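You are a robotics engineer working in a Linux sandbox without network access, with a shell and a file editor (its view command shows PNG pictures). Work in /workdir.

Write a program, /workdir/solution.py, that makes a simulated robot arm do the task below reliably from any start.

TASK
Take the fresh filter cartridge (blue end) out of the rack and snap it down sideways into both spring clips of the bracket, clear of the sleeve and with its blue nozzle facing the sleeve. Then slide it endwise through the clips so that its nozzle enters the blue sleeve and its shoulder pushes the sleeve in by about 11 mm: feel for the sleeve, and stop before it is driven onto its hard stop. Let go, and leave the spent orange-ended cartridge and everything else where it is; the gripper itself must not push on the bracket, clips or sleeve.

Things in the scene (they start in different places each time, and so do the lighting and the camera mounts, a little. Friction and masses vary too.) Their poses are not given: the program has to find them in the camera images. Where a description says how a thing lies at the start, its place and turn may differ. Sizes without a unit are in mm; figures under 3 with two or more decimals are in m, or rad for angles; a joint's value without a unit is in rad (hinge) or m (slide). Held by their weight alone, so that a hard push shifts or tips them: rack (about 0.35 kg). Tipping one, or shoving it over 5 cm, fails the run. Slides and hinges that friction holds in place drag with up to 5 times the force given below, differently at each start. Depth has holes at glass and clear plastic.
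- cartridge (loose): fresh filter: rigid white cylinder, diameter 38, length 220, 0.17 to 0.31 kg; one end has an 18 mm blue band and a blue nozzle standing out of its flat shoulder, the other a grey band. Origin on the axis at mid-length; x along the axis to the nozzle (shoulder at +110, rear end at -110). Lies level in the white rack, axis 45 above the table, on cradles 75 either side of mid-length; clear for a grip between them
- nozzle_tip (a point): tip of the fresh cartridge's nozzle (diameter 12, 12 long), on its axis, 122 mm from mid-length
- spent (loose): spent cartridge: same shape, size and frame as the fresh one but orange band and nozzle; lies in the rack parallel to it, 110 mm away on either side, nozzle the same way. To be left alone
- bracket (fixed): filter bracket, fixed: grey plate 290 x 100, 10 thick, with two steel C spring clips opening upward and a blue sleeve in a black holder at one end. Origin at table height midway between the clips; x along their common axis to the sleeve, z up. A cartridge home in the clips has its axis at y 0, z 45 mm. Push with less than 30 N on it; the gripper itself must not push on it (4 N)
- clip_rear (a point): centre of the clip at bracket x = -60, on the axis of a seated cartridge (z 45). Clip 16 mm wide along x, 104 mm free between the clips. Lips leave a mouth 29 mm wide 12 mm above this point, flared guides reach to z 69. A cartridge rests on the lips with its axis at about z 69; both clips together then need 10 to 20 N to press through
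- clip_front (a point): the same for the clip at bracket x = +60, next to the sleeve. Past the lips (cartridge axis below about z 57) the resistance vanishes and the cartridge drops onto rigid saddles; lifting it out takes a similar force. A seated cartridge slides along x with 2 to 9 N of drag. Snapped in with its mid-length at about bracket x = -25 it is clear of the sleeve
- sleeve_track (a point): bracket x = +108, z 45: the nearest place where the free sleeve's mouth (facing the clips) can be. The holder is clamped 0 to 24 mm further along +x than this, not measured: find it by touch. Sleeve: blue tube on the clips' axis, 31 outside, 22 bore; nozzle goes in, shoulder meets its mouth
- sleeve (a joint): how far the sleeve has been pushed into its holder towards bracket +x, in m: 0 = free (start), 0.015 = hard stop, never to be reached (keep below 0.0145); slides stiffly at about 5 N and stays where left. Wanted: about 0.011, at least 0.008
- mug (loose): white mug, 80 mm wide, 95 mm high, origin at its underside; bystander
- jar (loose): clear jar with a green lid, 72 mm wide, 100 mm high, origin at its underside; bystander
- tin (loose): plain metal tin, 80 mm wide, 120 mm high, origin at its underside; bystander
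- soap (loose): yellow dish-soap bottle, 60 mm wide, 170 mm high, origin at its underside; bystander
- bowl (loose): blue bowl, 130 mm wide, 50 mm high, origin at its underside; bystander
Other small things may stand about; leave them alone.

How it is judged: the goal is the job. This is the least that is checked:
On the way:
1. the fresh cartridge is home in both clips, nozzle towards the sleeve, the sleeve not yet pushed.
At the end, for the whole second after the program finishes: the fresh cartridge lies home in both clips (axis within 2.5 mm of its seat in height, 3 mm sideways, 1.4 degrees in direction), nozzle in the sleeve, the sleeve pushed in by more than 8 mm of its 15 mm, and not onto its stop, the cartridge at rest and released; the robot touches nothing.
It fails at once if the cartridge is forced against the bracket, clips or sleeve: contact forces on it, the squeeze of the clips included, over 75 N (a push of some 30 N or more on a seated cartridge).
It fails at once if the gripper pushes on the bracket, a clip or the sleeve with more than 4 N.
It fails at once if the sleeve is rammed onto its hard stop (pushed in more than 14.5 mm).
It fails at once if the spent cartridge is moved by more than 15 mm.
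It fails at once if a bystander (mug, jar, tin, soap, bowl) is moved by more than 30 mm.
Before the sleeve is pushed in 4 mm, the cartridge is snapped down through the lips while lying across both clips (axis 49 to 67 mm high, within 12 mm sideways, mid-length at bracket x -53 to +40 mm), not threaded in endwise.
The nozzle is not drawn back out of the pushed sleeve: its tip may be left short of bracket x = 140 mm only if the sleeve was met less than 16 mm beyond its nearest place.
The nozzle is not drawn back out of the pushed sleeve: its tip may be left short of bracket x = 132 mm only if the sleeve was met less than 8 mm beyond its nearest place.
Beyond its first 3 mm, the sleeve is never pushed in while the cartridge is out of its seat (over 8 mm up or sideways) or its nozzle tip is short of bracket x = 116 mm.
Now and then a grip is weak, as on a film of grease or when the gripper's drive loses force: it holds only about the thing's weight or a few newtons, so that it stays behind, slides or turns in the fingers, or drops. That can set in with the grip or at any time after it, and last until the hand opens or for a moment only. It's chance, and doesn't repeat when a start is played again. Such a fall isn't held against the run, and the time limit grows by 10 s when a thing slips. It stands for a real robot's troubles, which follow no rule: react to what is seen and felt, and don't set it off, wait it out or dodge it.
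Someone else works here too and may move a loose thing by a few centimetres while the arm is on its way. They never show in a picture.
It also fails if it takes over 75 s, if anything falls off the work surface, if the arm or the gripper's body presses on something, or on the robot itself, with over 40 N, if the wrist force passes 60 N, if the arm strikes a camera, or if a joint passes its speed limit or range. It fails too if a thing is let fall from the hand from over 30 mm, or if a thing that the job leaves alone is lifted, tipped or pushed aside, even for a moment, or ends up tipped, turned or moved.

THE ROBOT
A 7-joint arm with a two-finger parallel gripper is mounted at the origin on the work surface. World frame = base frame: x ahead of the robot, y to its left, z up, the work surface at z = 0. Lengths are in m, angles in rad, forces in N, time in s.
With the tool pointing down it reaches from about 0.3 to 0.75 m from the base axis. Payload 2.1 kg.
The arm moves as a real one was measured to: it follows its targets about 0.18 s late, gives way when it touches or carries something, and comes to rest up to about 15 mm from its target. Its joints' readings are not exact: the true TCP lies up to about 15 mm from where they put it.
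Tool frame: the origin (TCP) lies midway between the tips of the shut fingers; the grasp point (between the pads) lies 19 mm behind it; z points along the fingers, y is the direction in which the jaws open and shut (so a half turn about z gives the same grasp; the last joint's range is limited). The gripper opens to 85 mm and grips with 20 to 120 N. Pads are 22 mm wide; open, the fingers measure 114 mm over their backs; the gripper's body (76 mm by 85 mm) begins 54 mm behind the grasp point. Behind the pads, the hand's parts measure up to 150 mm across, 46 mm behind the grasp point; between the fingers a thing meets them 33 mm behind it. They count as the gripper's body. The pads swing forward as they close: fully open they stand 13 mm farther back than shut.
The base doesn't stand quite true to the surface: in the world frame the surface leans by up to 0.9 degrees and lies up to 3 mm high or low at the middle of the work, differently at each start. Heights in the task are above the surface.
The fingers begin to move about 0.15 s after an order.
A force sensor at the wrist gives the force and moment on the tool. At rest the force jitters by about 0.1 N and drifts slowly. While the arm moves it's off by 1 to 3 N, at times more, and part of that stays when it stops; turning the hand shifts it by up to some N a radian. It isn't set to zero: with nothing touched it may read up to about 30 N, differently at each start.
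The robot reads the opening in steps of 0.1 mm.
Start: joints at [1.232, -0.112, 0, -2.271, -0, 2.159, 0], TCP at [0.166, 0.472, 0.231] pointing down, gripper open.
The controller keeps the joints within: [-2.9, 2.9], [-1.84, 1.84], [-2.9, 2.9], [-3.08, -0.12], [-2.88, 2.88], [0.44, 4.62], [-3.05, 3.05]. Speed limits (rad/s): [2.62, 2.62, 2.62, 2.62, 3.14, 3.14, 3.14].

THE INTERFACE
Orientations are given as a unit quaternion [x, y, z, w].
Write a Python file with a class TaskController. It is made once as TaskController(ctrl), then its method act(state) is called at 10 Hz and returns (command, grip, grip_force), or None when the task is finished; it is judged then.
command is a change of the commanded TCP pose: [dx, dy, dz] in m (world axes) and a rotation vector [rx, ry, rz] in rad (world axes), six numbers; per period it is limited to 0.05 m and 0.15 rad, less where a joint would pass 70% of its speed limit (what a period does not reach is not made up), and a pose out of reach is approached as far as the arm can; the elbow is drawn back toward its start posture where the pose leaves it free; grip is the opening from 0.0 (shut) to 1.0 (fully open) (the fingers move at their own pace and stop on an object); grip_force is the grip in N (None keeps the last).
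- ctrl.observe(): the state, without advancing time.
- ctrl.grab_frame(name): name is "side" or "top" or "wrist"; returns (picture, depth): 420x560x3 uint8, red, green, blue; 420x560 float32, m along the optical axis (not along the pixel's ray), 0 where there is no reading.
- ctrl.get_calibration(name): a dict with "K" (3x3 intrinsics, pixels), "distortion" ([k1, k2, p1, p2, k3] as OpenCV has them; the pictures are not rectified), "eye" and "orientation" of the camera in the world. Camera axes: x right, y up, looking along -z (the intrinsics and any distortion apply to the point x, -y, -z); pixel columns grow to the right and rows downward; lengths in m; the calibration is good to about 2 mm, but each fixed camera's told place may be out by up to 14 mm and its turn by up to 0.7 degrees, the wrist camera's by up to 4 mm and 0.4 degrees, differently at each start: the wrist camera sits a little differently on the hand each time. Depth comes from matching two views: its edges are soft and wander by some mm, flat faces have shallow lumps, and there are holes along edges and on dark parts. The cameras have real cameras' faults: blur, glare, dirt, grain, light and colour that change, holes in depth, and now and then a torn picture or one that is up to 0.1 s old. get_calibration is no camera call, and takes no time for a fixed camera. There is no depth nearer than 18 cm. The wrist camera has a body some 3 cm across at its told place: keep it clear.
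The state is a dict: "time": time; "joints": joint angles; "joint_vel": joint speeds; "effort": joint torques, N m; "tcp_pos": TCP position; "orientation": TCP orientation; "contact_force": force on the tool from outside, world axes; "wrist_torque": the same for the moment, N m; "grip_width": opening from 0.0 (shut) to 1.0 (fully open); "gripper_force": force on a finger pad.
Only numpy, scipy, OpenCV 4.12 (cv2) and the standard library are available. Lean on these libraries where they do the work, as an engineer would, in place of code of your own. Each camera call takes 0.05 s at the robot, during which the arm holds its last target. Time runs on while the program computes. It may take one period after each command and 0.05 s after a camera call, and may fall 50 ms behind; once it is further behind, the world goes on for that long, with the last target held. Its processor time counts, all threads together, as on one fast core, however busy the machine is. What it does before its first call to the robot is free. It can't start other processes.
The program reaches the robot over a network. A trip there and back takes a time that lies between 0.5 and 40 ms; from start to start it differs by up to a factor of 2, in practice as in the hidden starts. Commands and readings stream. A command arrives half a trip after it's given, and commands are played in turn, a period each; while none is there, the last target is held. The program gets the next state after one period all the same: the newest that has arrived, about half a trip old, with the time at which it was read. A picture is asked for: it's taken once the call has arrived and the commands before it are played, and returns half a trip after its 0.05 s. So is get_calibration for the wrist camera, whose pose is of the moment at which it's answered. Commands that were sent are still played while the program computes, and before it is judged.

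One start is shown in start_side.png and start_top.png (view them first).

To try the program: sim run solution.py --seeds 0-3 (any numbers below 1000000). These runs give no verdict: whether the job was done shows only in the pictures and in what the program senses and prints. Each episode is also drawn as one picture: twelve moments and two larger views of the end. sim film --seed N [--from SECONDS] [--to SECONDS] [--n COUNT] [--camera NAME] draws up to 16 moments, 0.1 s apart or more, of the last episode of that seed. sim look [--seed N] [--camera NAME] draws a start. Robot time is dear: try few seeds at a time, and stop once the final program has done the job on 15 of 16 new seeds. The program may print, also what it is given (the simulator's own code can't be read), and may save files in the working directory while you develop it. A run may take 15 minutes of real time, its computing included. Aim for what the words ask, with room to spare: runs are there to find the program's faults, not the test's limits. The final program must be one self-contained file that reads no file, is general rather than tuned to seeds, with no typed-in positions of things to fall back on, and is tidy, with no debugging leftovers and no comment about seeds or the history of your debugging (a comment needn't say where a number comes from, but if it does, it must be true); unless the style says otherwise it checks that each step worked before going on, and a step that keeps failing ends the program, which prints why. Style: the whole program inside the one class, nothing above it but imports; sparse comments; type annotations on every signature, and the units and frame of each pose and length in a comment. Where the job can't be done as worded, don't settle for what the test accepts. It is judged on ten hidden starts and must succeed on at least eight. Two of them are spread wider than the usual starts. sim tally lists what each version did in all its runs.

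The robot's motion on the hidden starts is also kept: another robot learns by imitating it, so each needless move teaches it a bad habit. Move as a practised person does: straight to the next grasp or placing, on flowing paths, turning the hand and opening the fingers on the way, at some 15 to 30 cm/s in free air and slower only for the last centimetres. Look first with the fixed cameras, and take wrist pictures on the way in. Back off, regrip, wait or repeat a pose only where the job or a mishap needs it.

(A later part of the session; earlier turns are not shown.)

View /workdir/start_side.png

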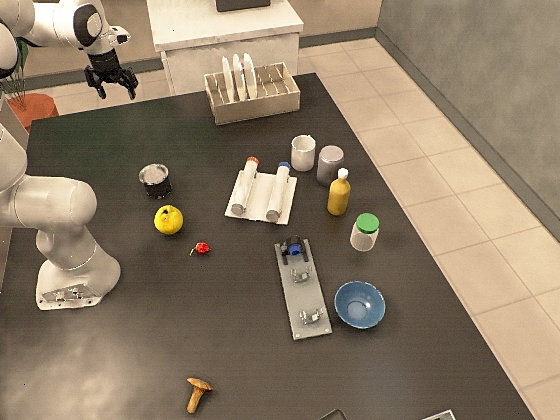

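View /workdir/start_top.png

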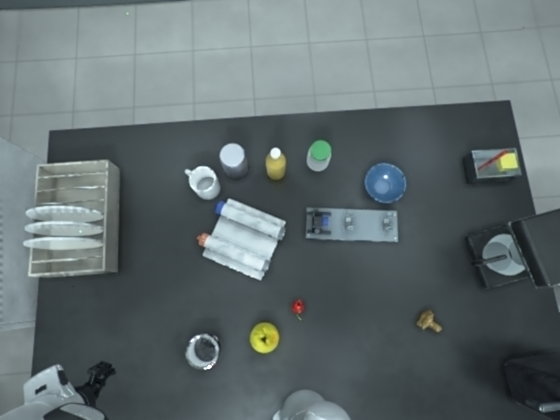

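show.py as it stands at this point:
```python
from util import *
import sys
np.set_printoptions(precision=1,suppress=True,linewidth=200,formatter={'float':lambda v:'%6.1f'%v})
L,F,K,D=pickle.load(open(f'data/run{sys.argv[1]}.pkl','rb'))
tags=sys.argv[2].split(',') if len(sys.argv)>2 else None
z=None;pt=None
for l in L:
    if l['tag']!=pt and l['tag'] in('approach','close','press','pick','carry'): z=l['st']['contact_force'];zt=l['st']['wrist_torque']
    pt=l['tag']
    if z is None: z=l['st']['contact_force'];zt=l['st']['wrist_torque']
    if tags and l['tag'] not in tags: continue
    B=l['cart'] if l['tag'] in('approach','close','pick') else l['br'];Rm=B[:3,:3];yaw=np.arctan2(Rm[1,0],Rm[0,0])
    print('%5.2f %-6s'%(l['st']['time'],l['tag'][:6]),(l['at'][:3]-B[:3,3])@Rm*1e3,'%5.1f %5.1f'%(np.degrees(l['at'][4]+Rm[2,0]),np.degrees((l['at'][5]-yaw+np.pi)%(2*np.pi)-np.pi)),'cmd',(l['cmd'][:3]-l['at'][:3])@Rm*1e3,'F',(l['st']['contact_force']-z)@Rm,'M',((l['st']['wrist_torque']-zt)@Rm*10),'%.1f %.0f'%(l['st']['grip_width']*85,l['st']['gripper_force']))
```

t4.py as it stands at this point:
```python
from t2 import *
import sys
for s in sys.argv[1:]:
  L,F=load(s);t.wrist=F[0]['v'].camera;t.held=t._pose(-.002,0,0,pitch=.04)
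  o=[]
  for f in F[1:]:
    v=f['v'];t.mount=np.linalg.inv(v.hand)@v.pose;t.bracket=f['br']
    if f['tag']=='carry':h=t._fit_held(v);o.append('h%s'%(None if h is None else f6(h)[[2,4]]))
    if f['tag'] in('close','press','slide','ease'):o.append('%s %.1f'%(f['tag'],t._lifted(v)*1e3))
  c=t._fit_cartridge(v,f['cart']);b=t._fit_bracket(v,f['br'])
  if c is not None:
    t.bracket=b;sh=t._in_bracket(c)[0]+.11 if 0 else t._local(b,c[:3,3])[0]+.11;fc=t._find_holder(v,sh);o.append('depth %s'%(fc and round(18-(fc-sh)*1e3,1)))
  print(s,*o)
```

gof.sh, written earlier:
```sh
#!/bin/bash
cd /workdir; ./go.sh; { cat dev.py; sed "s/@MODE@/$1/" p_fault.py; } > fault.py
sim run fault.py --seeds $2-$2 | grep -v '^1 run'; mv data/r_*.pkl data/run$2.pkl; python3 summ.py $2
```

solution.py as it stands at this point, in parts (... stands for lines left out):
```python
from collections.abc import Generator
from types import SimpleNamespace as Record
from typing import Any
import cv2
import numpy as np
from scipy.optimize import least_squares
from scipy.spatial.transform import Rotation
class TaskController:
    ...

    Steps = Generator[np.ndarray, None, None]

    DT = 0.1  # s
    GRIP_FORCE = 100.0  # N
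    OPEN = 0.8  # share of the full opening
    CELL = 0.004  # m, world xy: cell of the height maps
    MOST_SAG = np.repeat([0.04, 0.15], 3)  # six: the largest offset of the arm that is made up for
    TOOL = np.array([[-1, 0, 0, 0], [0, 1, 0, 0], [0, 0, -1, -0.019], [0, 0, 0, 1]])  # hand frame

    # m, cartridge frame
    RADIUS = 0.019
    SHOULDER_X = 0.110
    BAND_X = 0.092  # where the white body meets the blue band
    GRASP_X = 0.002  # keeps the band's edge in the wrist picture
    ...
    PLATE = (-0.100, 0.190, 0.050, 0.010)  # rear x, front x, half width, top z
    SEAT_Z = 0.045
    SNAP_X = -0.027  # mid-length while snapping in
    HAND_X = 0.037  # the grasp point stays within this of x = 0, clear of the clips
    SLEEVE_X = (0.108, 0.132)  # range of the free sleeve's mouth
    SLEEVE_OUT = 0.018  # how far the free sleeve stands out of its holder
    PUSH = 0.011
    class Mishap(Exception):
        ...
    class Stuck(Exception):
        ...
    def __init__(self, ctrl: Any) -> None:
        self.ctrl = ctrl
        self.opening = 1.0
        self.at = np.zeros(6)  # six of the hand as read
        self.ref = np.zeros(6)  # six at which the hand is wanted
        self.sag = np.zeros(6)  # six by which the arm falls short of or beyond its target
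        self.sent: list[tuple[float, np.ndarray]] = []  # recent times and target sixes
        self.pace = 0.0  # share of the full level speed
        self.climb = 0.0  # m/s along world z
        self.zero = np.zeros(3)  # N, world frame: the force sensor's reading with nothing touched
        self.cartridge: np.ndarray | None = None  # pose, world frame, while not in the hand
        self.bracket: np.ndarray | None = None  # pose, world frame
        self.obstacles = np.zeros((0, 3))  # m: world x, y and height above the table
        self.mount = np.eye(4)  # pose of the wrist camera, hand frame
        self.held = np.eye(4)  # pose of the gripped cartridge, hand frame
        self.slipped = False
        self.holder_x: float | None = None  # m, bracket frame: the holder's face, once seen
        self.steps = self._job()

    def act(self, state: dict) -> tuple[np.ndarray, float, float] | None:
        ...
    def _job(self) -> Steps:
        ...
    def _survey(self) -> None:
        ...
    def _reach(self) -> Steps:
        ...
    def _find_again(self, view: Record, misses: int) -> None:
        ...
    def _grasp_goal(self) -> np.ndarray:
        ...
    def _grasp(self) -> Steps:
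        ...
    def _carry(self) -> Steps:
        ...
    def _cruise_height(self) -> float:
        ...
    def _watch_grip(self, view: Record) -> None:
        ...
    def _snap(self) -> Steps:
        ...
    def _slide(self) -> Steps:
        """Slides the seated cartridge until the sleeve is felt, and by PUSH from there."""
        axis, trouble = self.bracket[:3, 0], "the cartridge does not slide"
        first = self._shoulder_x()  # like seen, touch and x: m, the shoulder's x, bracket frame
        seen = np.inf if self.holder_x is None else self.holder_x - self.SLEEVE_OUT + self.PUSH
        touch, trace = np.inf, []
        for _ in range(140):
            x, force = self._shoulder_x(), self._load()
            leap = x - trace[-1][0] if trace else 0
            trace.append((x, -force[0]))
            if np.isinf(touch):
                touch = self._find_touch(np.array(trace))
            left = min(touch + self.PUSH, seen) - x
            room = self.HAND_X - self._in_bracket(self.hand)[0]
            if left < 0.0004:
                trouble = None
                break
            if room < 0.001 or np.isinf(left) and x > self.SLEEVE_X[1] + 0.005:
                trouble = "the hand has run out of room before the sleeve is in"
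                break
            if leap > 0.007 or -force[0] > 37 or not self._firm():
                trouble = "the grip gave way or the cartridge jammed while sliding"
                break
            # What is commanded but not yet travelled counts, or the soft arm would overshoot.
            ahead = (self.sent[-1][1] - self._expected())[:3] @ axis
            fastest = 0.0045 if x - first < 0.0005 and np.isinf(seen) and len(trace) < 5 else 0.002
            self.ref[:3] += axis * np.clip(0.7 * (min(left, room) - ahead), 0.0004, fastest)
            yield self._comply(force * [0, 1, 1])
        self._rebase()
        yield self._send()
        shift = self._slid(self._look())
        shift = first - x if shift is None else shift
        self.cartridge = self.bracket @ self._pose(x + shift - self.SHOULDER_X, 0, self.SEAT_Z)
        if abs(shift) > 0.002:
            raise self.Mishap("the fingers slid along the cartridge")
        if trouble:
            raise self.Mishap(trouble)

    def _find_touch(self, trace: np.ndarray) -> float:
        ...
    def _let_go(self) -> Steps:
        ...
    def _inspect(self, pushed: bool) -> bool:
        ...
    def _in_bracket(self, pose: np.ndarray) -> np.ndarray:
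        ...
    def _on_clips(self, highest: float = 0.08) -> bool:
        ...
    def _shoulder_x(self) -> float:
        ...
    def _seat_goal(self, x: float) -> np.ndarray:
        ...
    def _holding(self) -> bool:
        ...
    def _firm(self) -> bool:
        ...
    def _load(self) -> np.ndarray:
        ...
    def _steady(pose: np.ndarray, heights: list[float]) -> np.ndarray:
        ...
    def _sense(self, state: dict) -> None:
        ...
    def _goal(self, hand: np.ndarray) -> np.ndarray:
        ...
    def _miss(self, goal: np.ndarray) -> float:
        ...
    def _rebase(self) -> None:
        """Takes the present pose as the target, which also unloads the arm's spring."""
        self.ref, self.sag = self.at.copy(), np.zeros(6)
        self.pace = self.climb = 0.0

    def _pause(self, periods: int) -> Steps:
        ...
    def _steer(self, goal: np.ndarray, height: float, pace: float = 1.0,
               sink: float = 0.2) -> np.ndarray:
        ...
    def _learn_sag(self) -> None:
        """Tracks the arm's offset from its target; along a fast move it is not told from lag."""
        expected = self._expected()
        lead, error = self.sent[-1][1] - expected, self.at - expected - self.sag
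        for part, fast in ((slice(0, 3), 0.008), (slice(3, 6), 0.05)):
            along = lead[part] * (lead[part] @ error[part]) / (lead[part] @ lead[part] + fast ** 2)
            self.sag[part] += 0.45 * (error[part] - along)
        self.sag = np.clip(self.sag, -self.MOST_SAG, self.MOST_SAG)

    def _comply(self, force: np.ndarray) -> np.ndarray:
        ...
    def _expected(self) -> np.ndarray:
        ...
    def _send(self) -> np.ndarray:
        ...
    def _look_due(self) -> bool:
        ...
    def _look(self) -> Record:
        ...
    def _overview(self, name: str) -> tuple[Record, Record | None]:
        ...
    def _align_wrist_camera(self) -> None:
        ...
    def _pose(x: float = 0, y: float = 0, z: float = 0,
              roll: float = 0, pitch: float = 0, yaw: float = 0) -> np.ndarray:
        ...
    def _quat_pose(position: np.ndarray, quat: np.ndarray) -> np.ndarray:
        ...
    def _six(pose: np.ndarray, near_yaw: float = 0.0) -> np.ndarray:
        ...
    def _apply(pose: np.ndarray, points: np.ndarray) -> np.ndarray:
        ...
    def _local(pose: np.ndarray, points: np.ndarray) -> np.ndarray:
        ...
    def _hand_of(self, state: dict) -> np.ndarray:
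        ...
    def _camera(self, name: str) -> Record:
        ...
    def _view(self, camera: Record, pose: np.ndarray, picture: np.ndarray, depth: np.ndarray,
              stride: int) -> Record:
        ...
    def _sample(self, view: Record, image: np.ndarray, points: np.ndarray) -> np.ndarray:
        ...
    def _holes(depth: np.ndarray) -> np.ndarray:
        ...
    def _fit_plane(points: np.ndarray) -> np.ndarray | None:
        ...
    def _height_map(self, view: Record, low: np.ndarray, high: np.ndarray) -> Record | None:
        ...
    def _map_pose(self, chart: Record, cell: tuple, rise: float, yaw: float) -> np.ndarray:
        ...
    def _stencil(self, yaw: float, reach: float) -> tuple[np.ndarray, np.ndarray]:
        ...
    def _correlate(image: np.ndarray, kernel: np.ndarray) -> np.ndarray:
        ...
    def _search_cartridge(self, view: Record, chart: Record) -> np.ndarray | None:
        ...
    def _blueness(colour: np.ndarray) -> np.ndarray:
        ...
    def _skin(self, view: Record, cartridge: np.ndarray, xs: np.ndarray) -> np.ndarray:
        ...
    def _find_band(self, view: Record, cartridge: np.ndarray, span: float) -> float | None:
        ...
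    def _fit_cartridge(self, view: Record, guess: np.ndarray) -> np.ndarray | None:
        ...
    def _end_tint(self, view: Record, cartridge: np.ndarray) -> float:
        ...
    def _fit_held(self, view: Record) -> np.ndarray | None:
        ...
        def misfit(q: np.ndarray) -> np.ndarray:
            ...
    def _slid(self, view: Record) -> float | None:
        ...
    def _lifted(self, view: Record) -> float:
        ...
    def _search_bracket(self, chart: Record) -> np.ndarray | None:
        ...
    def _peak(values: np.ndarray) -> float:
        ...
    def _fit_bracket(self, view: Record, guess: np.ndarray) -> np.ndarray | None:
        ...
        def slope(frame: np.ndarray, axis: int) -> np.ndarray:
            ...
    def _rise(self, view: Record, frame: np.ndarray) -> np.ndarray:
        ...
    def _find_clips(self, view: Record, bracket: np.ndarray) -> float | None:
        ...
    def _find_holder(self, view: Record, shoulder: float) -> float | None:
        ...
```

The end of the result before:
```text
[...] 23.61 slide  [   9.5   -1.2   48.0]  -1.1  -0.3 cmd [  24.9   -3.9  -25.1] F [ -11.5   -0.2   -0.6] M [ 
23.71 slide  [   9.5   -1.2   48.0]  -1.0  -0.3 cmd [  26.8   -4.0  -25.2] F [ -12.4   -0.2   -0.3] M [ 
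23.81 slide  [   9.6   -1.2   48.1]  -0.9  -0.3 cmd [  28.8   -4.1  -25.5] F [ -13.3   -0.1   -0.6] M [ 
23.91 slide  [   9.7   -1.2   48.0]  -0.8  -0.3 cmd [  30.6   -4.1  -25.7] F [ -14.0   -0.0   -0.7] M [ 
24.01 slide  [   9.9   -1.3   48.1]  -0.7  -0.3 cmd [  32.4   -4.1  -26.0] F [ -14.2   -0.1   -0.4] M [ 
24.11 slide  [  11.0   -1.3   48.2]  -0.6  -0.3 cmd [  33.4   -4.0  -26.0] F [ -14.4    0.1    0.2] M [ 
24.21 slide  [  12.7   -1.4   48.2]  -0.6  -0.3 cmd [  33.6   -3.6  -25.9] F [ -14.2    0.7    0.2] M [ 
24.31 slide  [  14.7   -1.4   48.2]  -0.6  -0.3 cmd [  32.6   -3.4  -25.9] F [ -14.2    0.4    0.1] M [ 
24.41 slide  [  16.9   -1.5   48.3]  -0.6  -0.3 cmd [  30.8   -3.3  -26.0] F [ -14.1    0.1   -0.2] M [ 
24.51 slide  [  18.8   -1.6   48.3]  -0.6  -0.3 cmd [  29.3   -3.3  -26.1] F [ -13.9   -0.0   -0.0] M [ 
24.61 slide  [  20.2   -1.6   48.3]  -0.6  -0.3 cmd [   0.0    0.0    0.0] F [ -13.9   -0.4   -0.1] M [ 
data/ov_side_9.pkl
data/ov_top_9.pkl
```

```bash
cd /workdir; python3 show.py 101 | cut -c1-135 | awk '($1>7 && $1<15.6 && NR%2) || ($1>17.5&&$1<21) || $1>24.4'; sim tally | tail -6
```

View /workdir/pics/film_43_101.png

```text
 7.17 up     [  97.5    2.5  148.8]  -2.0  -3.6 cmd [  -6.8  -15.3  -11.1] F [  -0.5    0.9   -2.7] M [   1.2   -0.5   -1.7] 2.5 0
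 7.37 up     [  87.6   -2.1  141.2]  -2.3  -3.1 cmd [   2.8  -12.7   -3.3] F [   0.9    1.1   -3.8] M [   0.6   -1.7   -2.1] 32.0 0
 7.65 approa [ -49.6  -17.5  112.7]  -2.1   2.3 cmd [  14.3    1.9   16.0] F [  -0.4   -0.1   -0.3] M [  -0.1    0.3    0.1] 67.9 0
 7.92 approa [ -42.3  -19.6  119.8]  -2.6   2.4 cmd [  34.6   14.8   12.5] F [  -1.0    0.3    0.0] M [   0.0    1.1   -0.1] 68.0 0
 8.12 approa [ -23.4  -19.9  129.0]  -3.2   1.9 cmd [  23.5   22.6   -5.7] F [  -0.1   -0.6    1.3] M [  -0.3    0.9    0.1] 68.0 0
 8.47 approa [  -1.8   -4.7  122.3]  -3.8   0.3 cmd [   4.7   10.7  -19.1] F [   0.4   -0.1    0.3] M [   0.3    0.9    0.4] 68.0 0
 9.22 approa [ -81.9 -324.7  121.5]  -2.7  28.6 cmd [   1.9    6.0   18.7] F [   0.4   -0.0    0.4] M [  -0.1    0.7    0.2] 68.0 0
 9.43 approa [ -81.4 -325.4  123.8]  -2.5  28.5 cmd [   9.6   37.1   44.7] F [  -0.4   -0.5   -1.4] M [  -0.3    0.7    0.5] 68.0 0
 9.62 approa [ -74.3 -318.6  146.0]  -2.2  26.9 cmd [  13.1   81.4   40.7] F [  -0.8   -1.5    0.0] M [  -1.1    0.6    0.7] 68.0 0
 9.82 approa [ -60.0 -282.3  174.6]  -2.4  23.5 cmd [   7.8   97.0   15.3] F [  -0.8   -0.6    2.2] M [  -0.8    0.2    1.0] 68.0 0
10.03 approa [ -47.0 -229.5  189.5]  -2.5  19.4 cmd [   4.1   95.7   -0.5] F [   0.3   -0.6    1.0] M [  -0.6    0.4    1.7] 68.0 0
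10.22 approa [ -39.2 -173.8  189.4]  -2.0  15.1 cmd [   8.4   90.8   -0.3] F [   0.5   -1.1   -0.2] M [  -0.5    0.4    2.0] 68.0 0
10.43 approa [ -30.6 -121.9  187.4]  -0.9  10.9 cmd [  12.7   85.4    2.6] F [  -0.5   -1.1    0.3] M [  -0.4    0.3    2.1] 68.0 0
10.62 approa [ -16.5  -70.9  187.9]  -1.0   6.6 cmd [   6.4   65.3    2.5] F [   0.0    0.4   -0.6] M [  -0.3   -0.0    2.4] 68.0 0
10.82 approa [  -7.6  -29.5  189.7]  -1.4   2.9 cmd [   1.2   34.3    0.2] F [   0.0    0.2   -0.4] M [  -0.4    0.0    2.6] 68.0 0
11.18 approa [  63.2   14.8  179.3]  -2.2   5.8 cmd [ -20.6    3.9    2.2] F [  -0.1    0.2    0.4] M [  -0.9    0.6    2.7] 68.0 0
11.38 approa [  57.8   16.7  178.7]  -2.1   4.8 cmd [ -46.7   -7.5    4.3] F [   0.9    0.6    0.7] M [  -0.7   -0.3    2.5] 68.0 0
11.57 approa [  35.6   11.5  180.3]  -2.6   0.7 cmd [ -36.7   -6.6    3.3] F [   0.1    0.5    0.5] M [  -1.7    0.6    2.4] 68.0 0
11.86 approa [   5.4    1.4  184.8]  -2.9  -3.9 cmd [ -10.5    1.8  -21.9] F [  -0.6   -0.0    0.7] M [  -1.8    1.5    2.7] 68.0 0
12.13 approa [   5.6    5.9  175.8]  -3.2  -1.5 cmd [ -13.3   -6.3  -51.6] F [  -0.0   -0.1    1.0] M [  -1.5    1.1    2.7] 68.0 0
12.33 approa [   7.0    6.2  162.3]  -3.3  -0.9 cmd [ -16.8   -8.8  -79.0] F [   0.1   -0.7    1.2] M [  -1.7    1.6    2.6] 68.0 0
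12.62 approa [   9.3    6.4  122.4]  -3.5  -0.4 cmd [ -21.6  -12.5  -65.2] F [   0.4   -0.6   -0.9] M [  -1.7    0.7    2.8] 68.0 0
12.90 approa [  -1.2   -0.5   91.7]  -2.1  -0.5 cmd [  -9.4   -6.6  -66.4] F [  -0.0    0.5   -0.2] M [  -1.2    0.6    2.5] 68.0 0
13.10 approa [  -4.9   -2.9   71.4]  -1.3  -0.2 cmd [  -2.3   -3.4  -69.8] F [  -0.4    0.4    0.7] M [  -1.1    0.6    2.7] 68.0 0
13.30 approa [  -9.6   -2.7   47.4]  -1.1  -0.0 cmd [   6.3   -2.9  -57.1] F [   0.0    0.4    0.2] M [  -1.2    0.6    2.6] 68.0 0
13.50 approa [ -12.1    0.5   28.5]  -1.4  -0.1 cmd [  13.0   -6.4  -45.7] F [  -1.1   -0.4    0.3] M [  -0.9    0.9    2.7] 68.0 0
13.70 approa [  -7.4   -0.3   19.5]  -1.9  -0.0 cmd [  11.4   -5.5  -42.4] F [  -0.1    0.1    0.1] M [  -1.4    0.5    2.5] 68.0 0
13.90 approa [  -4.0   -2.0   12.9]  -1.8   0.2 cmd [  10.3   -2.7  -40.0] F [  -0.4   -0.2    0.5] M [  -1.3    0.6    2.7] 68.0 0
14.10 approa [  -1.0   -1.2    7.5]  -2.0   0.2 cmd [   8.6   -3.1  -36.7] F [  -0.4   -0.2    0.2] M [  -1.3    0.7    2.6] 68.0 0
14.30 close  [   1.0   -0.2    3.7]  -2.3   0.1 cmd [   6.9   -4.0  -33.6] F [  -0.1    0.1    0.1] M [  -0.2    0.2    0.1] 68.0 0
14.50 close  [   2.7   -0.0    1.9]  -2.6  -0.1 cmd [   4.8   -4.2  -31.6] F [  -0.4    0.1    0.1] M [  -0.3    0.3    0.1] 51.4 0
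14.78 carry  [ 338.8  261.5   25.5]  -3.3 -37.5 cmd [   1.4   -3.3  -10.8] F [  -0.5   -0.4    0.3] M [   0.5    1.5   -0.2] 35.3 101
14.97 carry  [ 339.5  257.9   31.6]  -3.6 -36.7 cmd [  -4.1   -1.5   22.1] F [   1.1   -2.6  -11.6] M [  -5.4    1.0   -0.7] 35.3 100
15.18 carry  [ 342.4  251.8   59.1]  -4.6 -36.0 cmd [ -30.0   -6.0   25.0] F [   1.0   -2.9  -10.6] M [  -5.9    0.7   -0.7] 35.3 100
15.38 carry  [ 331.8  248.1   89.7]  -4.3 -34.9 cmd [ -54.4  -25.3   16.4] F [   1.4   -2.9   -9.6] M [  -6.4   -0.3   -0.9] 35.3 100
15.57 carry  [ 302.8  238.9  115.9]  -2.6 -33.9 cmd [ -65.8  -48.1   -0.4] F [   0.9   -2.1   -9.8] M [  -4.4    0.0   -1.0] 35.3 100
17.62 carry  [  -6.4    1.8  126.0]  -5.0  -1.5 cmd [ -30.1  -11.3  -35.5] F [   1.1   -3.4  -10.2] M [  -4.8    0.3   -3.7] 35.3 100
17.72 carry  [ -10.0    2.9  123.4]  -4.5  -1.2 cmd [ -29.3  -13.6  -38.8] F [   1.0   -3.2  -10.3] M [  -4.7    0.1   -3.9] 35.3 100
17.82 carry  [ -13.3    3.6  121.4]  -4.1  -0.8 cmd [ -27.9  -15.2  -43.2] F [   1.0   -3.3   -9.7] M [  -4.7   -0.4   -3.9] 35.3 100
18.00 carry  [ -21.3    3.5  115.1]  -3.0  -0.1 cmd [ -21.0  -16.4  -44.8] F [   0.5   -3.3   -9.8] M [  -4.3   -0.6   -3.7] 35.3 100
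18.10 carry  [ -23.4    3.2  110.0]  -2.6   0.1 cmd [ -19.5  -16.9  -47.2] F [   0.2   -3.0  -10.4] M [  -4.3   -1.0   -3.9] 35.3 100
18.20 carry  [ -24.6    2.7  105.2]  -2.4   0.3 cmd [ -18.4  -17.0  -49.7] F [   1.0   -3.0  -10.3] M [  -4.3   -1.2   -4.1] 35.3 100
18.38 carry  [ -28.2    1.3   94.0]  -1.9   0.6 cmd [ -14.6  -16.4  -44.1] F [   0.3   -3.1   -9.7] M [  -4.4   -1.4   -4.1] 35.3 100
18.52 press  [ -28.5    0.8   84.3]  -1.9   0.7 cmd [ -14.2  -15.8  -38.9] F [   0.0    0.0    0.0] M [   0.0    0.0    0.0] 35.3 100
18.62 press  [ -28.2    0.4   80.6]  -2.1   0.6 cmd [ -14.3  -15.3  -39.7] F [   0.0    0.1    0.3] M [  -0.2   -0.1    0.0] 35.3 100
18.73 press  [ -27.9    0.2   77.3]  -2.2   0.5 cmd [ -14.4  -14.9  -41.0] F [   0.1    0.2    0.9] M [   0.1    0.2    0.1] 35.3 100
18.82 press  [ -27.7    0.0   73.7]  -2.3   0.4 cmd [ -14.4  -14.6  -41.8] F [   0.3    0.2    0.8] M [   0.1    0.1    0.2] 35.3 100
18.93 press  [ -27.7   -0.2   70.4]  -2.4   0.2 cmd [ -14.0  -13.5  -43.0] F [   0.7    2.1    6.1] M [   5.7   -2.9   -1.3] 35.3 101
19.02 press  [ -28.2   -0.3   69.4]  -2.4   0.1 cmd [ -12.7  -11.9  -46.5] F [   1.7    3.6   10.3] M [   9.6   -6.6   -0.1] 35.3 101
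19.12 press  [ -28.7   -0.2   68.7]  -2.4   0.1 cmd [ -11.5  -10.3  -50.3] F [   1.3    4.0   12.2] M [   9.8   -7.7    0.0] 35.3 101
19.23 press  [ -29.1   -0.3   67.9]  -2.4   0.1 cmd [ -10.4   -8.3  -54.0] F [   1.6    4.6   14.1] M [  10.8   -8.7    0.2] 35.3 101
19.32 press  [ -29.6   -0.3   66.9]  -2.4   0.1 cmd [  -9.0   -6.5  -54.6] F [   2.1    4.4   16.0] M [  11.5   -9.5    0.4] 35.3 101
19.43 press  [ -30.3   -0.3   65.7]  -2.3   0.1 cmd [  -7.5   -4.7  -55.0] F [   1.8    4.5   16.6] M [  11.4  -11.1    0.2] 35.3 102
19.52 press  [ -30.8   -0.2   64.6]  -2.3   0.1 cmd [  -6.3   -3.0  -55.5] F [   1.7    4.3   16.8] M [  11.1  -11.0    0.4] 35.3 102
19.62 press  [ -31.3   -0.2   63.4]  -2.3   0.1 cmd [  -5.0   -1.4  -55.9] F [   1.9    3.9   16.4] M [  10.1  -10.5    0.1] 35.3 102
19.73 press  [ -31.6    0.0   61.9]  -2.3   0.1 cmd [  -4.6   -0.5  -44.6] F [   1.0    3.2   15.3] M [   7.6   -9.0   -0.2] 35.3 102
19.82 press  [ -31.8    0.2   60.0]  -2.2   0.0 cmd [  -4.3   -0.1  -42.6] F [   0.2    1.6   13.2] M [   3.6   -6.1   -0.5] 35.3 101
19.93 press  [ -31.6    0.3   58.2]  -2.2   0.0 cmd [  -4.5    0.1  -43.9] F [  -0.3    0.4    9.5] M [   1.5   -3.2   -0.7] 35.3 101
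20.02 press  [ -31.5    0.5   57.1]  -2.2   0.0 cmd [  -5.0   -0.3  -39.7] F [  -0.5   -0.4    7.5] M [  -0.5   -1.8   -1.0] 35.3 101
20.12 press  [ -31.1    0.7   55.5]  -2.2   0.0 cmd [  -5.6   -1.2  -38.1] F [  -0.6   -1.8    4.5] M [  -4.6    1.5   -1.6] 35.3 100
20.23 press  [ -30.4    0.8   52.8]  -2.1   0.0 cmd [  -6.5   -2.1  -38.5] F [  -0.7   -2.0   -0.2] M [  -7.3    5.1   -2.1] 35.3 100
20.32 press  [ -29.0    0.8   48.7]  -2.2   0.0 cmd [  -7.9   -3.2  -37.3] F [  -0.3   -3.0   -2.6] M [  -8.4    3.5   -1.9] 35.3 100
20.43 press  [ -28.2    0.4   46.6]  -2.3  -0.1 cmd [  -8.3   -2.3  -29.3] F [   1.3    1.5    7.3] M [   3.1   -4.1   -1.3] 35.3 101
20.52 press  [ -28.2    0.4   46.5]  -2.3  -0.1 cmd [   0.0    0.0    0.0] F [   0.5    0.1    7.1] M [  -0.5   -1.9   -1.6] 35.3 101
20.71 slide  [ -28.0    0.3   47.6]  -2.4  -0.3 cmd [   4.3   -0.4   -3.6] F [  -1.4   -1.3   -6.6] M [  -3.9    5.5    0.1] 35.2 100
20.81 slide  [ -25.7    0.4   50.1]  -2.5  -0.5 cmd [   4.1   -1.2   -8.5] F [  -1.6   -1.7  -10.3] M [  -4.9    8.8    0.9] 35.2 101
20.91 slide  [ -23.3    0.3   51.1]  -2.4  -0.4 cmd [   3.7   -2.0  -12.1] F [  -2.7   -2.0   -8.7] M [  -5.8   11.2    0.5] 35.2 101
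24.41 slide  [  16.9   -1.5   48.3]  -0.6  -0.3 cmd [  30.8   -3.3  -26.0] F [ -14.1    0.1   -0.2] M [   0.1   31.3    1.2] 35.2 102
24.51 slide  [  18.8   -1.6   48.3]  -0.6  -0.3 cmd [  29.3   -3.3  -26.1] F [ -13.9   -0.0   -0.0] M [  -0.2   31.3    1.2] 35.2 102
24.61 slide  [  20.2   -1.6   48.3]  -0.6  -0.3 cmd [   0.0    0.0    0.0] F [ -13.9   -0.4   -0.1] M [  -0.6   30.9    1.2] 35.2 102
24.79 up     [  20.2   -1.4   49.3]  -0.5  -0.4 cmd [   0.0   -0.1   -1.0] F [  -4.7   -3.3   -9.7] M [  -8.8    8.2   -0.2] 35.2 101
24.89 up     [  20.1   -1.2   50.7]  -0.5  -0.3 cmd [   0.1   -0.4   -2.4] F [  -4.9   -4.8  -13.5] M [ -12.0   10.9    0.8] 35.2 101
24.99 up     [  20.1   -1.2   50.8]  -0.5  -0.3 cmd [   0.1   -0.4   -2.5] F [  -4.8   -4.6  -12.2] M [ -12.2   10.7    0.3] 35.2 101
25.09 up     [  20.1   -1.2   50.7]  -0.4  -0.3 cmd [   0.1   -0.4   -2.4] F [  -4.8   -4.6  -11.9] M [ -12.4   10.3    0.2] 35.2 101
25.19 up     [  20.1   -1.2   50.8]  -0.4  -0.3 cmd [   0.1   -0.4   -2.5] F [  -4.6   -4.6  -12.3] M [ -12.5   10.0    0.1] 35.2 101
25.29 up     [  20.1   -1.2   50.8]  -0.4  -0.3 cmd [   0.1   -0.4   -2.4] F [  -4.6   -4.4  -12.2] M [ -12.2    9.8    0.2] 35.2 101
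25.39 up     [  20.1   -1.2   50.8]  -0.4  -0.3 cmd [   0.1   -0.4   -2.5] F [  -4.7   -4.3  -12.1] M [ -11.8    9.5    0.5] 35.2 101
25.49 up     [  20.1   -1.2   50.8]  -0.4  -0.3 cmd [   0.2   -0.4   -2.5] F [  -1.2   -2.4   -2.8] M [  -7.3    2.7    0.1] 37.7 3
25.59 up     [  21.3   -1.8   57.2]  -0.4  -0.3 cmd [  -1.8    0.3   -5.8] F [   0.2   -0.4    2.9] M [   0.3   -0.9    0.3] 52.0 0
25.69 up     [  22.6   -3.6   67.9]  -0.4  -0.2 cmd [  -4.6    2.6   -8.8] F [  -0.1    0.1    2.9] M [   0.0   -1.1    0.2] 66.5 0
25.79 up     [  23.5   -4.3   76.2]  -0.3  -0.2 cmd [  -7.7    4.1   -0.3] F [   0.2    0.3    3.3] M [   0.1   -1.1    0.2] 68.0 0
25.89 up     [  23.5   -3.8   81.5]  -0.4  -0.4 cmd [  -9.7    3.7   13.4] F [   0.8    0.3    2.6] M [   0.1   -1.0    0.2] 68.0 0
25.99 up     [  22.6   -2.6   88.0]  -0.4  -0.6 cmd [ -10.1    1.9   24.5] F [   0.4   -0.5    1.6] M [  -0.3   -0.8    0.2] 68.0 0
26.09 up     [  23.0    0.8   99.0]  -1.0  -1.1 cmd [ -12.1   -3.3   28.7] F [   0.1    0.6    1.0] M [   0.1   -0.9    0.4] 68.0 0
26.19 up     [  23.4    3.7  115.9]  -1.9  -1.8 cmd [ -14.5   -8.6   24.4] F [   0.2   -0.2    1.8] M [   0.1   -0.5    0.5] 68.0 0
26.29 up     [  22.1    4.1  135.9]  -2.6  -2.1 cmd [ -14.6  -11.3   14.3] F [   0.1    0.9    2.5] M [  -0.2   -0.1    0.5] 68.0 0
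26.39 up     [  19.9    3.1  154.7]  -3.0  -1.9 cmd [ -13.2  -12.2    2.6] F [  -0.2    0.1    3.6] M [  -0.4    0.1    0.5] 68.0 0
26.49 up     [  18.2    1.6  169.4]  -3.2  -1.6 cmd [ -12.0  -12.3   -9.5] F [   0.2   -0.1    3.5] M [  -0.4    0.2    0.5] 68.0 0
26.67 insp   [  17.4   -0.9  181.3]  -3.6  -0.6 cmd [ -10.3   -9.5  -24.6] F [   0.6   -0.2    2.8] M [  -0.4    0.2    0.3] 68.0 0
version 14, fault.py: 1 runs, on seeds 15; peak wrist force 0 N, highest fall 0 mm, largest shift of a thing to be left alone 0 mm
version 15, fault.py: 1 runs, on seeds 16; peak wrist force 0 N, highest fall 0 mm, largest shift of a thing to be left alone 0 mm
version 16, fault.py: 1 runs, on seeds 15; peak wrist force 17 N, highest fall 0 mm, largest shift of a thing to be left alone 1 mm
version 17, fault.py: 1 runs, on seeds 101; peak wrist force 7 N, highest fall 29 mm, largest shift of a thing to be left alone 172 mm
version 18, fault.py: 1 runs, on seeds 101; peak wrist force 17 N, highest fall 28 mm, largest shift of a thing to be left alone 174 mm
The program as it stands hasn't run.
```

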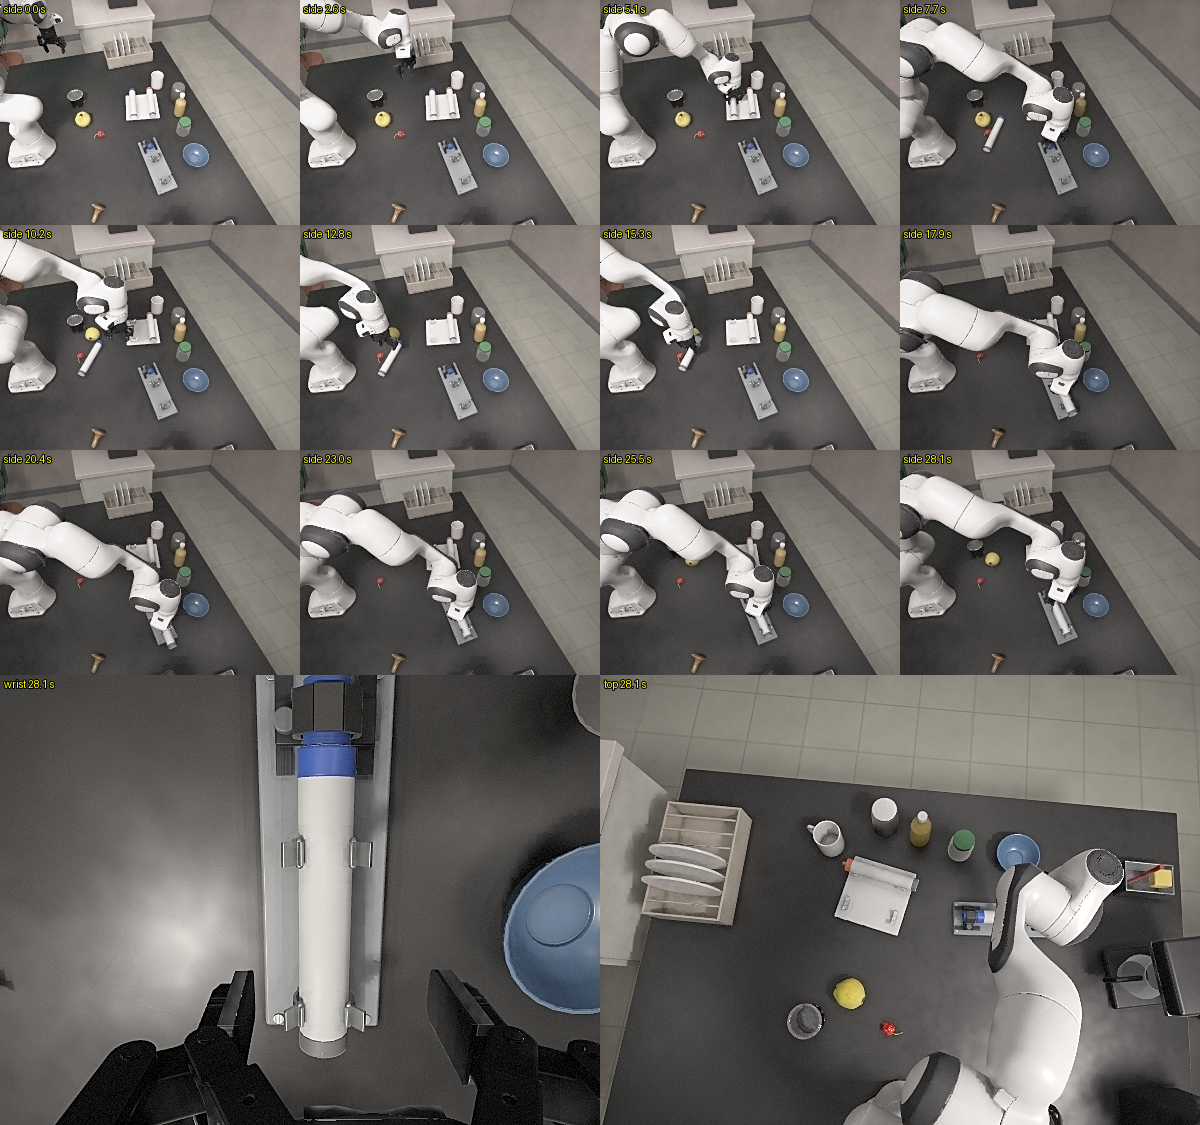

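```bash
cd /workdir; python3 - <<'E'
def rep(a,b):
    global s
    assert a in s,a
    s=s.replace(a,b)
s=open('p_mot.py').read()
rep("self.ref, self.sag = self.at.copy(), np.zeros(6)\n        self.pace","self.ref, self.sag = self.at.copy(), self.drift.copy()\n        self.pace")
rep("Takes the present pose as the target, which also unloads the arm's spring.","Takes the present pose as the one wanted, which also unloads the arm's spring.")
rep('''self.MOST_SAG, self.MOST_SAG)
''','''self.MOST_SAG, self.MOST_SAG)
        self.drift = self.sag - np.clip(self.sag, -self.FRICTION_SAG, self.FRICTION_SAG)
''')
rep('''        self.sent: list''','''        self.drift = np.zeros(6)  # the part of sag that friction does not explain
        self.sent: list''')
rep("left = min(touch + self.PUSH, seen) - x","left = min(touch + self.PUSH - self.GIVE * force[0], seen) - x")
open('p_mot.py','w').write(s)
s=open('p_head.py').read()
rep("    MOST_SAG = np.repeat([0.04, 0.15], 3)  # six: the largest offset of the arm that is made up for\n","""    MOST_SAG = np.repeat([0.1, 0.3], 3)  # six: the largest offset of the arm that is made up for
    FRICTION_SAG = np.array([0.008, 0.008, 0.004, 0.02, 0.02, 0.03])  # six: from joint friction
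    GIVE = 0.00004  # m/N: travel that is read but lost in the arm and the pads while pushing
""")
open('p_head.py','w').write(s)
E
./gof.sh sag 101;  python3 show.py 101 slide,up | cut -c1-104 | awk '$1>15' | sed -n '1,5p;38,56p'; awk 'length>100' solution.py
```

```text
seed 101: ran (36.12 s, 0.95 s of it while the program computed)
  peaks (forces smoothed over 0.04 s; joint_speed as a share of its limit): {'wrist_N': 18.01, 'joint_speed': 0.64}
  printed:
    inject 6.3583
    6.9 s: the cartridge slipped out of the fingers
    21.7 s: the grip slipped; the cartridge is laid on the clips for a new one
    Done: the sleeve is seen pushed in by 10.5 mm
seed 101 drawn, picture: /workdir/pics/film_44_101.png
101 j7max 1.95 approach@0.5 | close@4.6 y-1.2 z2.8 F1 | carry@5.1 | up@6.9 xmax0.0 F2 | approach@7.4 | close@16.8 y-0.0 z2.0 F0 | carry@17.3 | press@21.3 y0 -0.3 x-32..-28 z76.1 Fz8 | up@21.7 xmax-27.2 F6 | approach@23.2 | close@24.9 y0.9 z0.9 F1 | carry@25.4 | press@27.1 y0 4.6 x-26..-23 z46.0 Fz17 | slide@29.3 x19.9 drag0.4 F12.4 | up@33.0 xmax23.6 F6 | insp@34.7
21.73 up     [ -32.4   -5.3   76.0]   0.7   1.4 cmd [  -4.6   -7.1   -0.2] F [   1.8    5.0    7.9] M [ 
21.82 up     [ -32.4   -4.8   76.1]   0.9   1.2 cmd [  -4.6   -7.7   -0.3] F [  -0.1    3.1    4.7] M [ 
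21.93 up     [ -32.1   -3.8   75.8]   0.7   0.7 cmd [  -4.9   -8.6    0.0] F [  -0.0    3.2    4.4] M [ 
22.02 up     [ -31.9   -3.2   75.0]   0.5   0.4 cmd [  -5.1   -9.3    0.8] F [  -0.1    1.8    2.7] M [ 
22.12 up     [ -30.3   -3.8   74.5]   0.3   0.0 cmd [  -7.5   -9.6    9.1] F [   0.2   -0.5    3.1] M [ 
31.56 slide  [   8.3   -1.4   46.5]  -1.1   0.0 cmd [  21.8   -2.2    2.2] F [ -10.2   -0.3   -0.2] M [ 
31.66 slide  [   8.4   -1.4   46.5]  -1.0  -0.0 cmd [  23.8   -2.3    2.1] F [ -11.0   -0.2   -0.2] M [ 
31.76 slide  [   8.6   -1.4   46.5]  -0.9  -0.0 cmd [  25.6   -2.3    2.0] F [ -12.1   -0.2   -0.3] M [ 
31.86 slide  [   8.6   -1.4   46.5]  -0.8  -0.0 cmd [  27.6   -2.4    1.9] F [ -13.2   -0.1   -0.2] M [ 
31.96 slide  [   8.6   -1.5   46.6]  -0.7  -0.1 cmd [  29.5   -2.4    1.6] F [ -13.7   -0.1   -0.5] M [ 
32.06 slide  [   8.7   -1.4   46.6]  -0.6  -0.1 cmd [  31.5   -2.4    1.4] F [ -14.4   -0.0   -0.6] M [ 
32.16 slide  [   8.9   -1.4   46.5]  -0.5  -0.1 cmd [  33.3   -2.4    1.2] F [ -15.1    0.0   -0.5] M [ 
32.26 slide  [   9.3   -1.5   46.6]  -0.4  -0.1 cmd [  34.9   -2.3    1.0] F [ -15.1    0.2   -0.2] M [ 
32.36 slide  [  10.7   -1.5   46.6]  -0.4  -0.1 cmd [  35.4   -2.1    1.0] F [ -15.2    0.4   -0.1] M [ 
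32.46 slide  [  12.6   -1.5   46.6]  -0.4  -0.1 cmd [  35.6   -1.9    1.0] F [ -15.4    0.5    0.2] M [ 
32.56 slide  [  14.7   -1.6   46.6]  -0.4  -0.1 cmd [  34.2   -1.7    1.0] F [ -15.3    0.3   -0.1] M [ 
32.66 slide  [  16.8   -1.7   46.7]  -0.4  -0.1 cmd [  32.6   -1.5    0.8] F [ -15.2    0.2   -0.3] M [ 
32.76 slide  [  18.6   -1.7   46.7]  -0.4  -0.1 cmd [  31.1   -1.4    0.6] F [ -14.9    0.3   -0.5] M [ 
32.86 slide  [  19.9   -1.8   46.8]  -0.4  -0.1 cmd [   0.0    0.0    0.0] F [ -14.6   -0.1   -0.3] M [ 
33.03 up     [  20.0   -1.6   46.8]  -0.3  -0.1 cmd [  -0.1   -0.2   -0.1] F [  -5.4   -2.2    1.3] M [ 
33.13 up     [  20.0   -1.6   46.8]  -0.3  -0.1 cmd [  -0.0   -0.2   -0.0] F [  -4.5   -2.4    1.6] M [ 
33.23 up     [  19.9   -1.5   46.8]  -0.3  -0.1 cmd [   0.0   -0.3   -0.0] F [  -4.3   -2.4    1.6] M [ 
33.33 up     [  19.9   -1.5   46.7]  -0.3  -0.1 cmd [   0.0   -0.3    0.0] F [  -2.1   -2.3    0.5] M [ 
33.43 up     [  21.1   -1.5   46.4]  -0.4  -0.1 cmd [  -1.9   -0.5    7.6] F [  -0.3    0.3    2.9] M [
```

```bash
cd /workdir; OMP_NUM_THREADS=1 python3 t4.py 101; python3 show.py 101 close,carry | cut -c1-140 | awk '$1>17&&$1<18.3'; sim run solution.py --seeds 200-207 | grep -v drawn
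```

```text
101 close -4.4 close -1.8 h[-5.4 -0.1] h[-5.4  0.7] h[-1.7  2.5] h[-4.8  0.7] h[-7.2 -2.1] close -9.5 h[-5.  -1.3] h[-5.4 -1.1] h[-5.9 -2. ] press -9.5 slide -3.3 depth 10.5
17.04 close  [   2.7    0.3    2.7]  -2.5   0.0 cmd [   6.6   -3.1   -4.5] F [   0.2   -0.1    0.1] M [  -0.2    0.3    0.1] 65.7 0
17.14 close  [   3.1   -0.0    2.0]  -2.5   0.0 cmd [   5.9   -2.8   -3.6] F [   0.1    0.0    0.4] M [  -0.2    0.2   -0.1] 51.4 0
17.32 carry  [ 341.9  260.3   26.2]  -2.8 -37.6 cmd [   3.5   -4.9    3.0] F [   0.0    0.0    0.0] M [   0.0    0.0    0.0] 35.2 100
17.43 carry  [ 341.9  260.3   26.2]  -2.8 -37.6 cmd [   3.3   -5.2   17.0] F [  -0.0    0.0    0.3] M [  -0.1   -0.3    0.2] 35.2 100
17.52 carry  [ 341.9  259.8   26.6]  -2.9 -37.7 cmd [   3.0   -4.9   36.8] F [  -0.8   -1.0   -8.6] M [  -3.0    2.5    0.2] 35.2 100
17.62 carry  [ 342.5  255.2   32.1]  -3.4 -37.2 cmd [  -2.1   -1.4   50.0] F [  -0.2   -1.6   -9.2] M [  -4.5    2.2    0.2] 35.2 100
17.73 carry  [ 344.0  250.7   44.4]  -4.0 -36.7 cmd [ -13.0   -0.3   54.1] F [   0.0   -1.9   -8.6] M [  -4.9    2.4   -0.0] 35.2 100
17.82 carry  [ 344.9  248.9   59.6]  -4.4 -36.3 cmd [ -27.4   -5.3   52.9] F [   0.5   -2.3   -7.3] M [  -4.4    1.9   -0.1] 35.2 100
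17.93 carry  [ 342.2  247.8   75.3]  -4.4 -35.8 cmd [ -41.0  -13.9   49.2] F [   0.3   -0.9   -7.9] M [  -4.0    1.8   -0.1] 35.2 100
18.02 carry  [ 333.3  245.6   90.6]  -3.9 -35.1 cmd [ -50.9  -24.6   43.9] F [  -0.1   -1.7   -7.4] M [  -4.7    1.2   -0.1] 35.2 100
18.12 carry  [ 319.4  242.9  104.4]  -3.1 -34.9 cmd [ -57.2  -37.6   36.6] F [   0.1   -1.1   -8.3] M [  -3.7    2.0   -0.2] 35.2 100
18.23 carry  [ 304.5  236.5  116.9]  -2.2 -34.0 cmd [ -62.7  -47.2   26.7] F [   0.3   -0.7   -7.6] M [  -3.4    1.0   -0.1] 35.2 100
seed 200: ran (20.27 s, 0.33 s of it while the program computed)
  peaks (forces smoothed over 0.04 s; joint_speed as a share of its limit): {'wrist_N': 16.16, 'joint_speed': 0.29}
  printed:
    Done: the sleeve is seen pushed in by 11.1 mm
seed 201: ran (17.87 s, 0.38 s of it while the program computed)
  peaks (forces smoothed over 0.04 s; joint_speed as a share of its limit): {'wrist_N': 15.39, 'joint_speed': 0.23}
  printed:
    Done: the sleeve is seen pushed in by 10.7 mm
seed 202: ran (20.92 s, 0.37 s of it while the program computed)
  peaks (forces smoothed over 0.04 s; joint_speed as a share of its limit): {'wrist_N': 15.2, 'joint_speed': 0.3}
  printed:
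    Done: the sleeve is seen pushed in by 11.3 mm
seed 203: ran (18.42 s, 0.59 s of it while the program computed)
  peaks (forces smoothed over 0.04 s; joint_speed as a share of its limit): {'wrist_N': 20.98, 'joint_speed': 0.33}
  printed:
    Done: the sleeve is seen pushed in by 10.7 mm
seed 204: ran (18.37 s, 0.62 s of it while the program computed)
  peaks (forces smoothed over 0.04 s; joint_speed as a share of its limit): {'wrist_N': 13.93, 'joint_speed': 0.28}
  printed:
    Done: the sleeve is seen pushed in by 11.3 mm
seed 205: ran (20.86 s, 0.61 s of it while the program computed)
  peaks (forces smoothed over 0.04 s; joint_speed as a share of its limit): {'wrist_N': 16.37, 'joint_speed': 0.29}
  printed:
    Done: the sleeve is seen pushed in by 10.4 mm
seed 206: ran (19.41 s, 0.72 s of it while the program computed)
  peaks (forces smoothed over 0.04 s; joint_speed as a share of its limit): {'wrist_N': 17.63, 'joint_speed': 0.31}
  printed:
    Done: the sleeve is seen pushed in by 9.9 mm
seed 207: ran (21.22 s, 0.68 s of it while the program computed)
  peaks (forces smoothed over 0.04 s; joint_speed as a share of its limit): {'wrist_N': 16.22, 'joint_speed': 0.27}
  printed:
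    Done: the sleeve is seen pushed in by 11.0 mm
8 run
```

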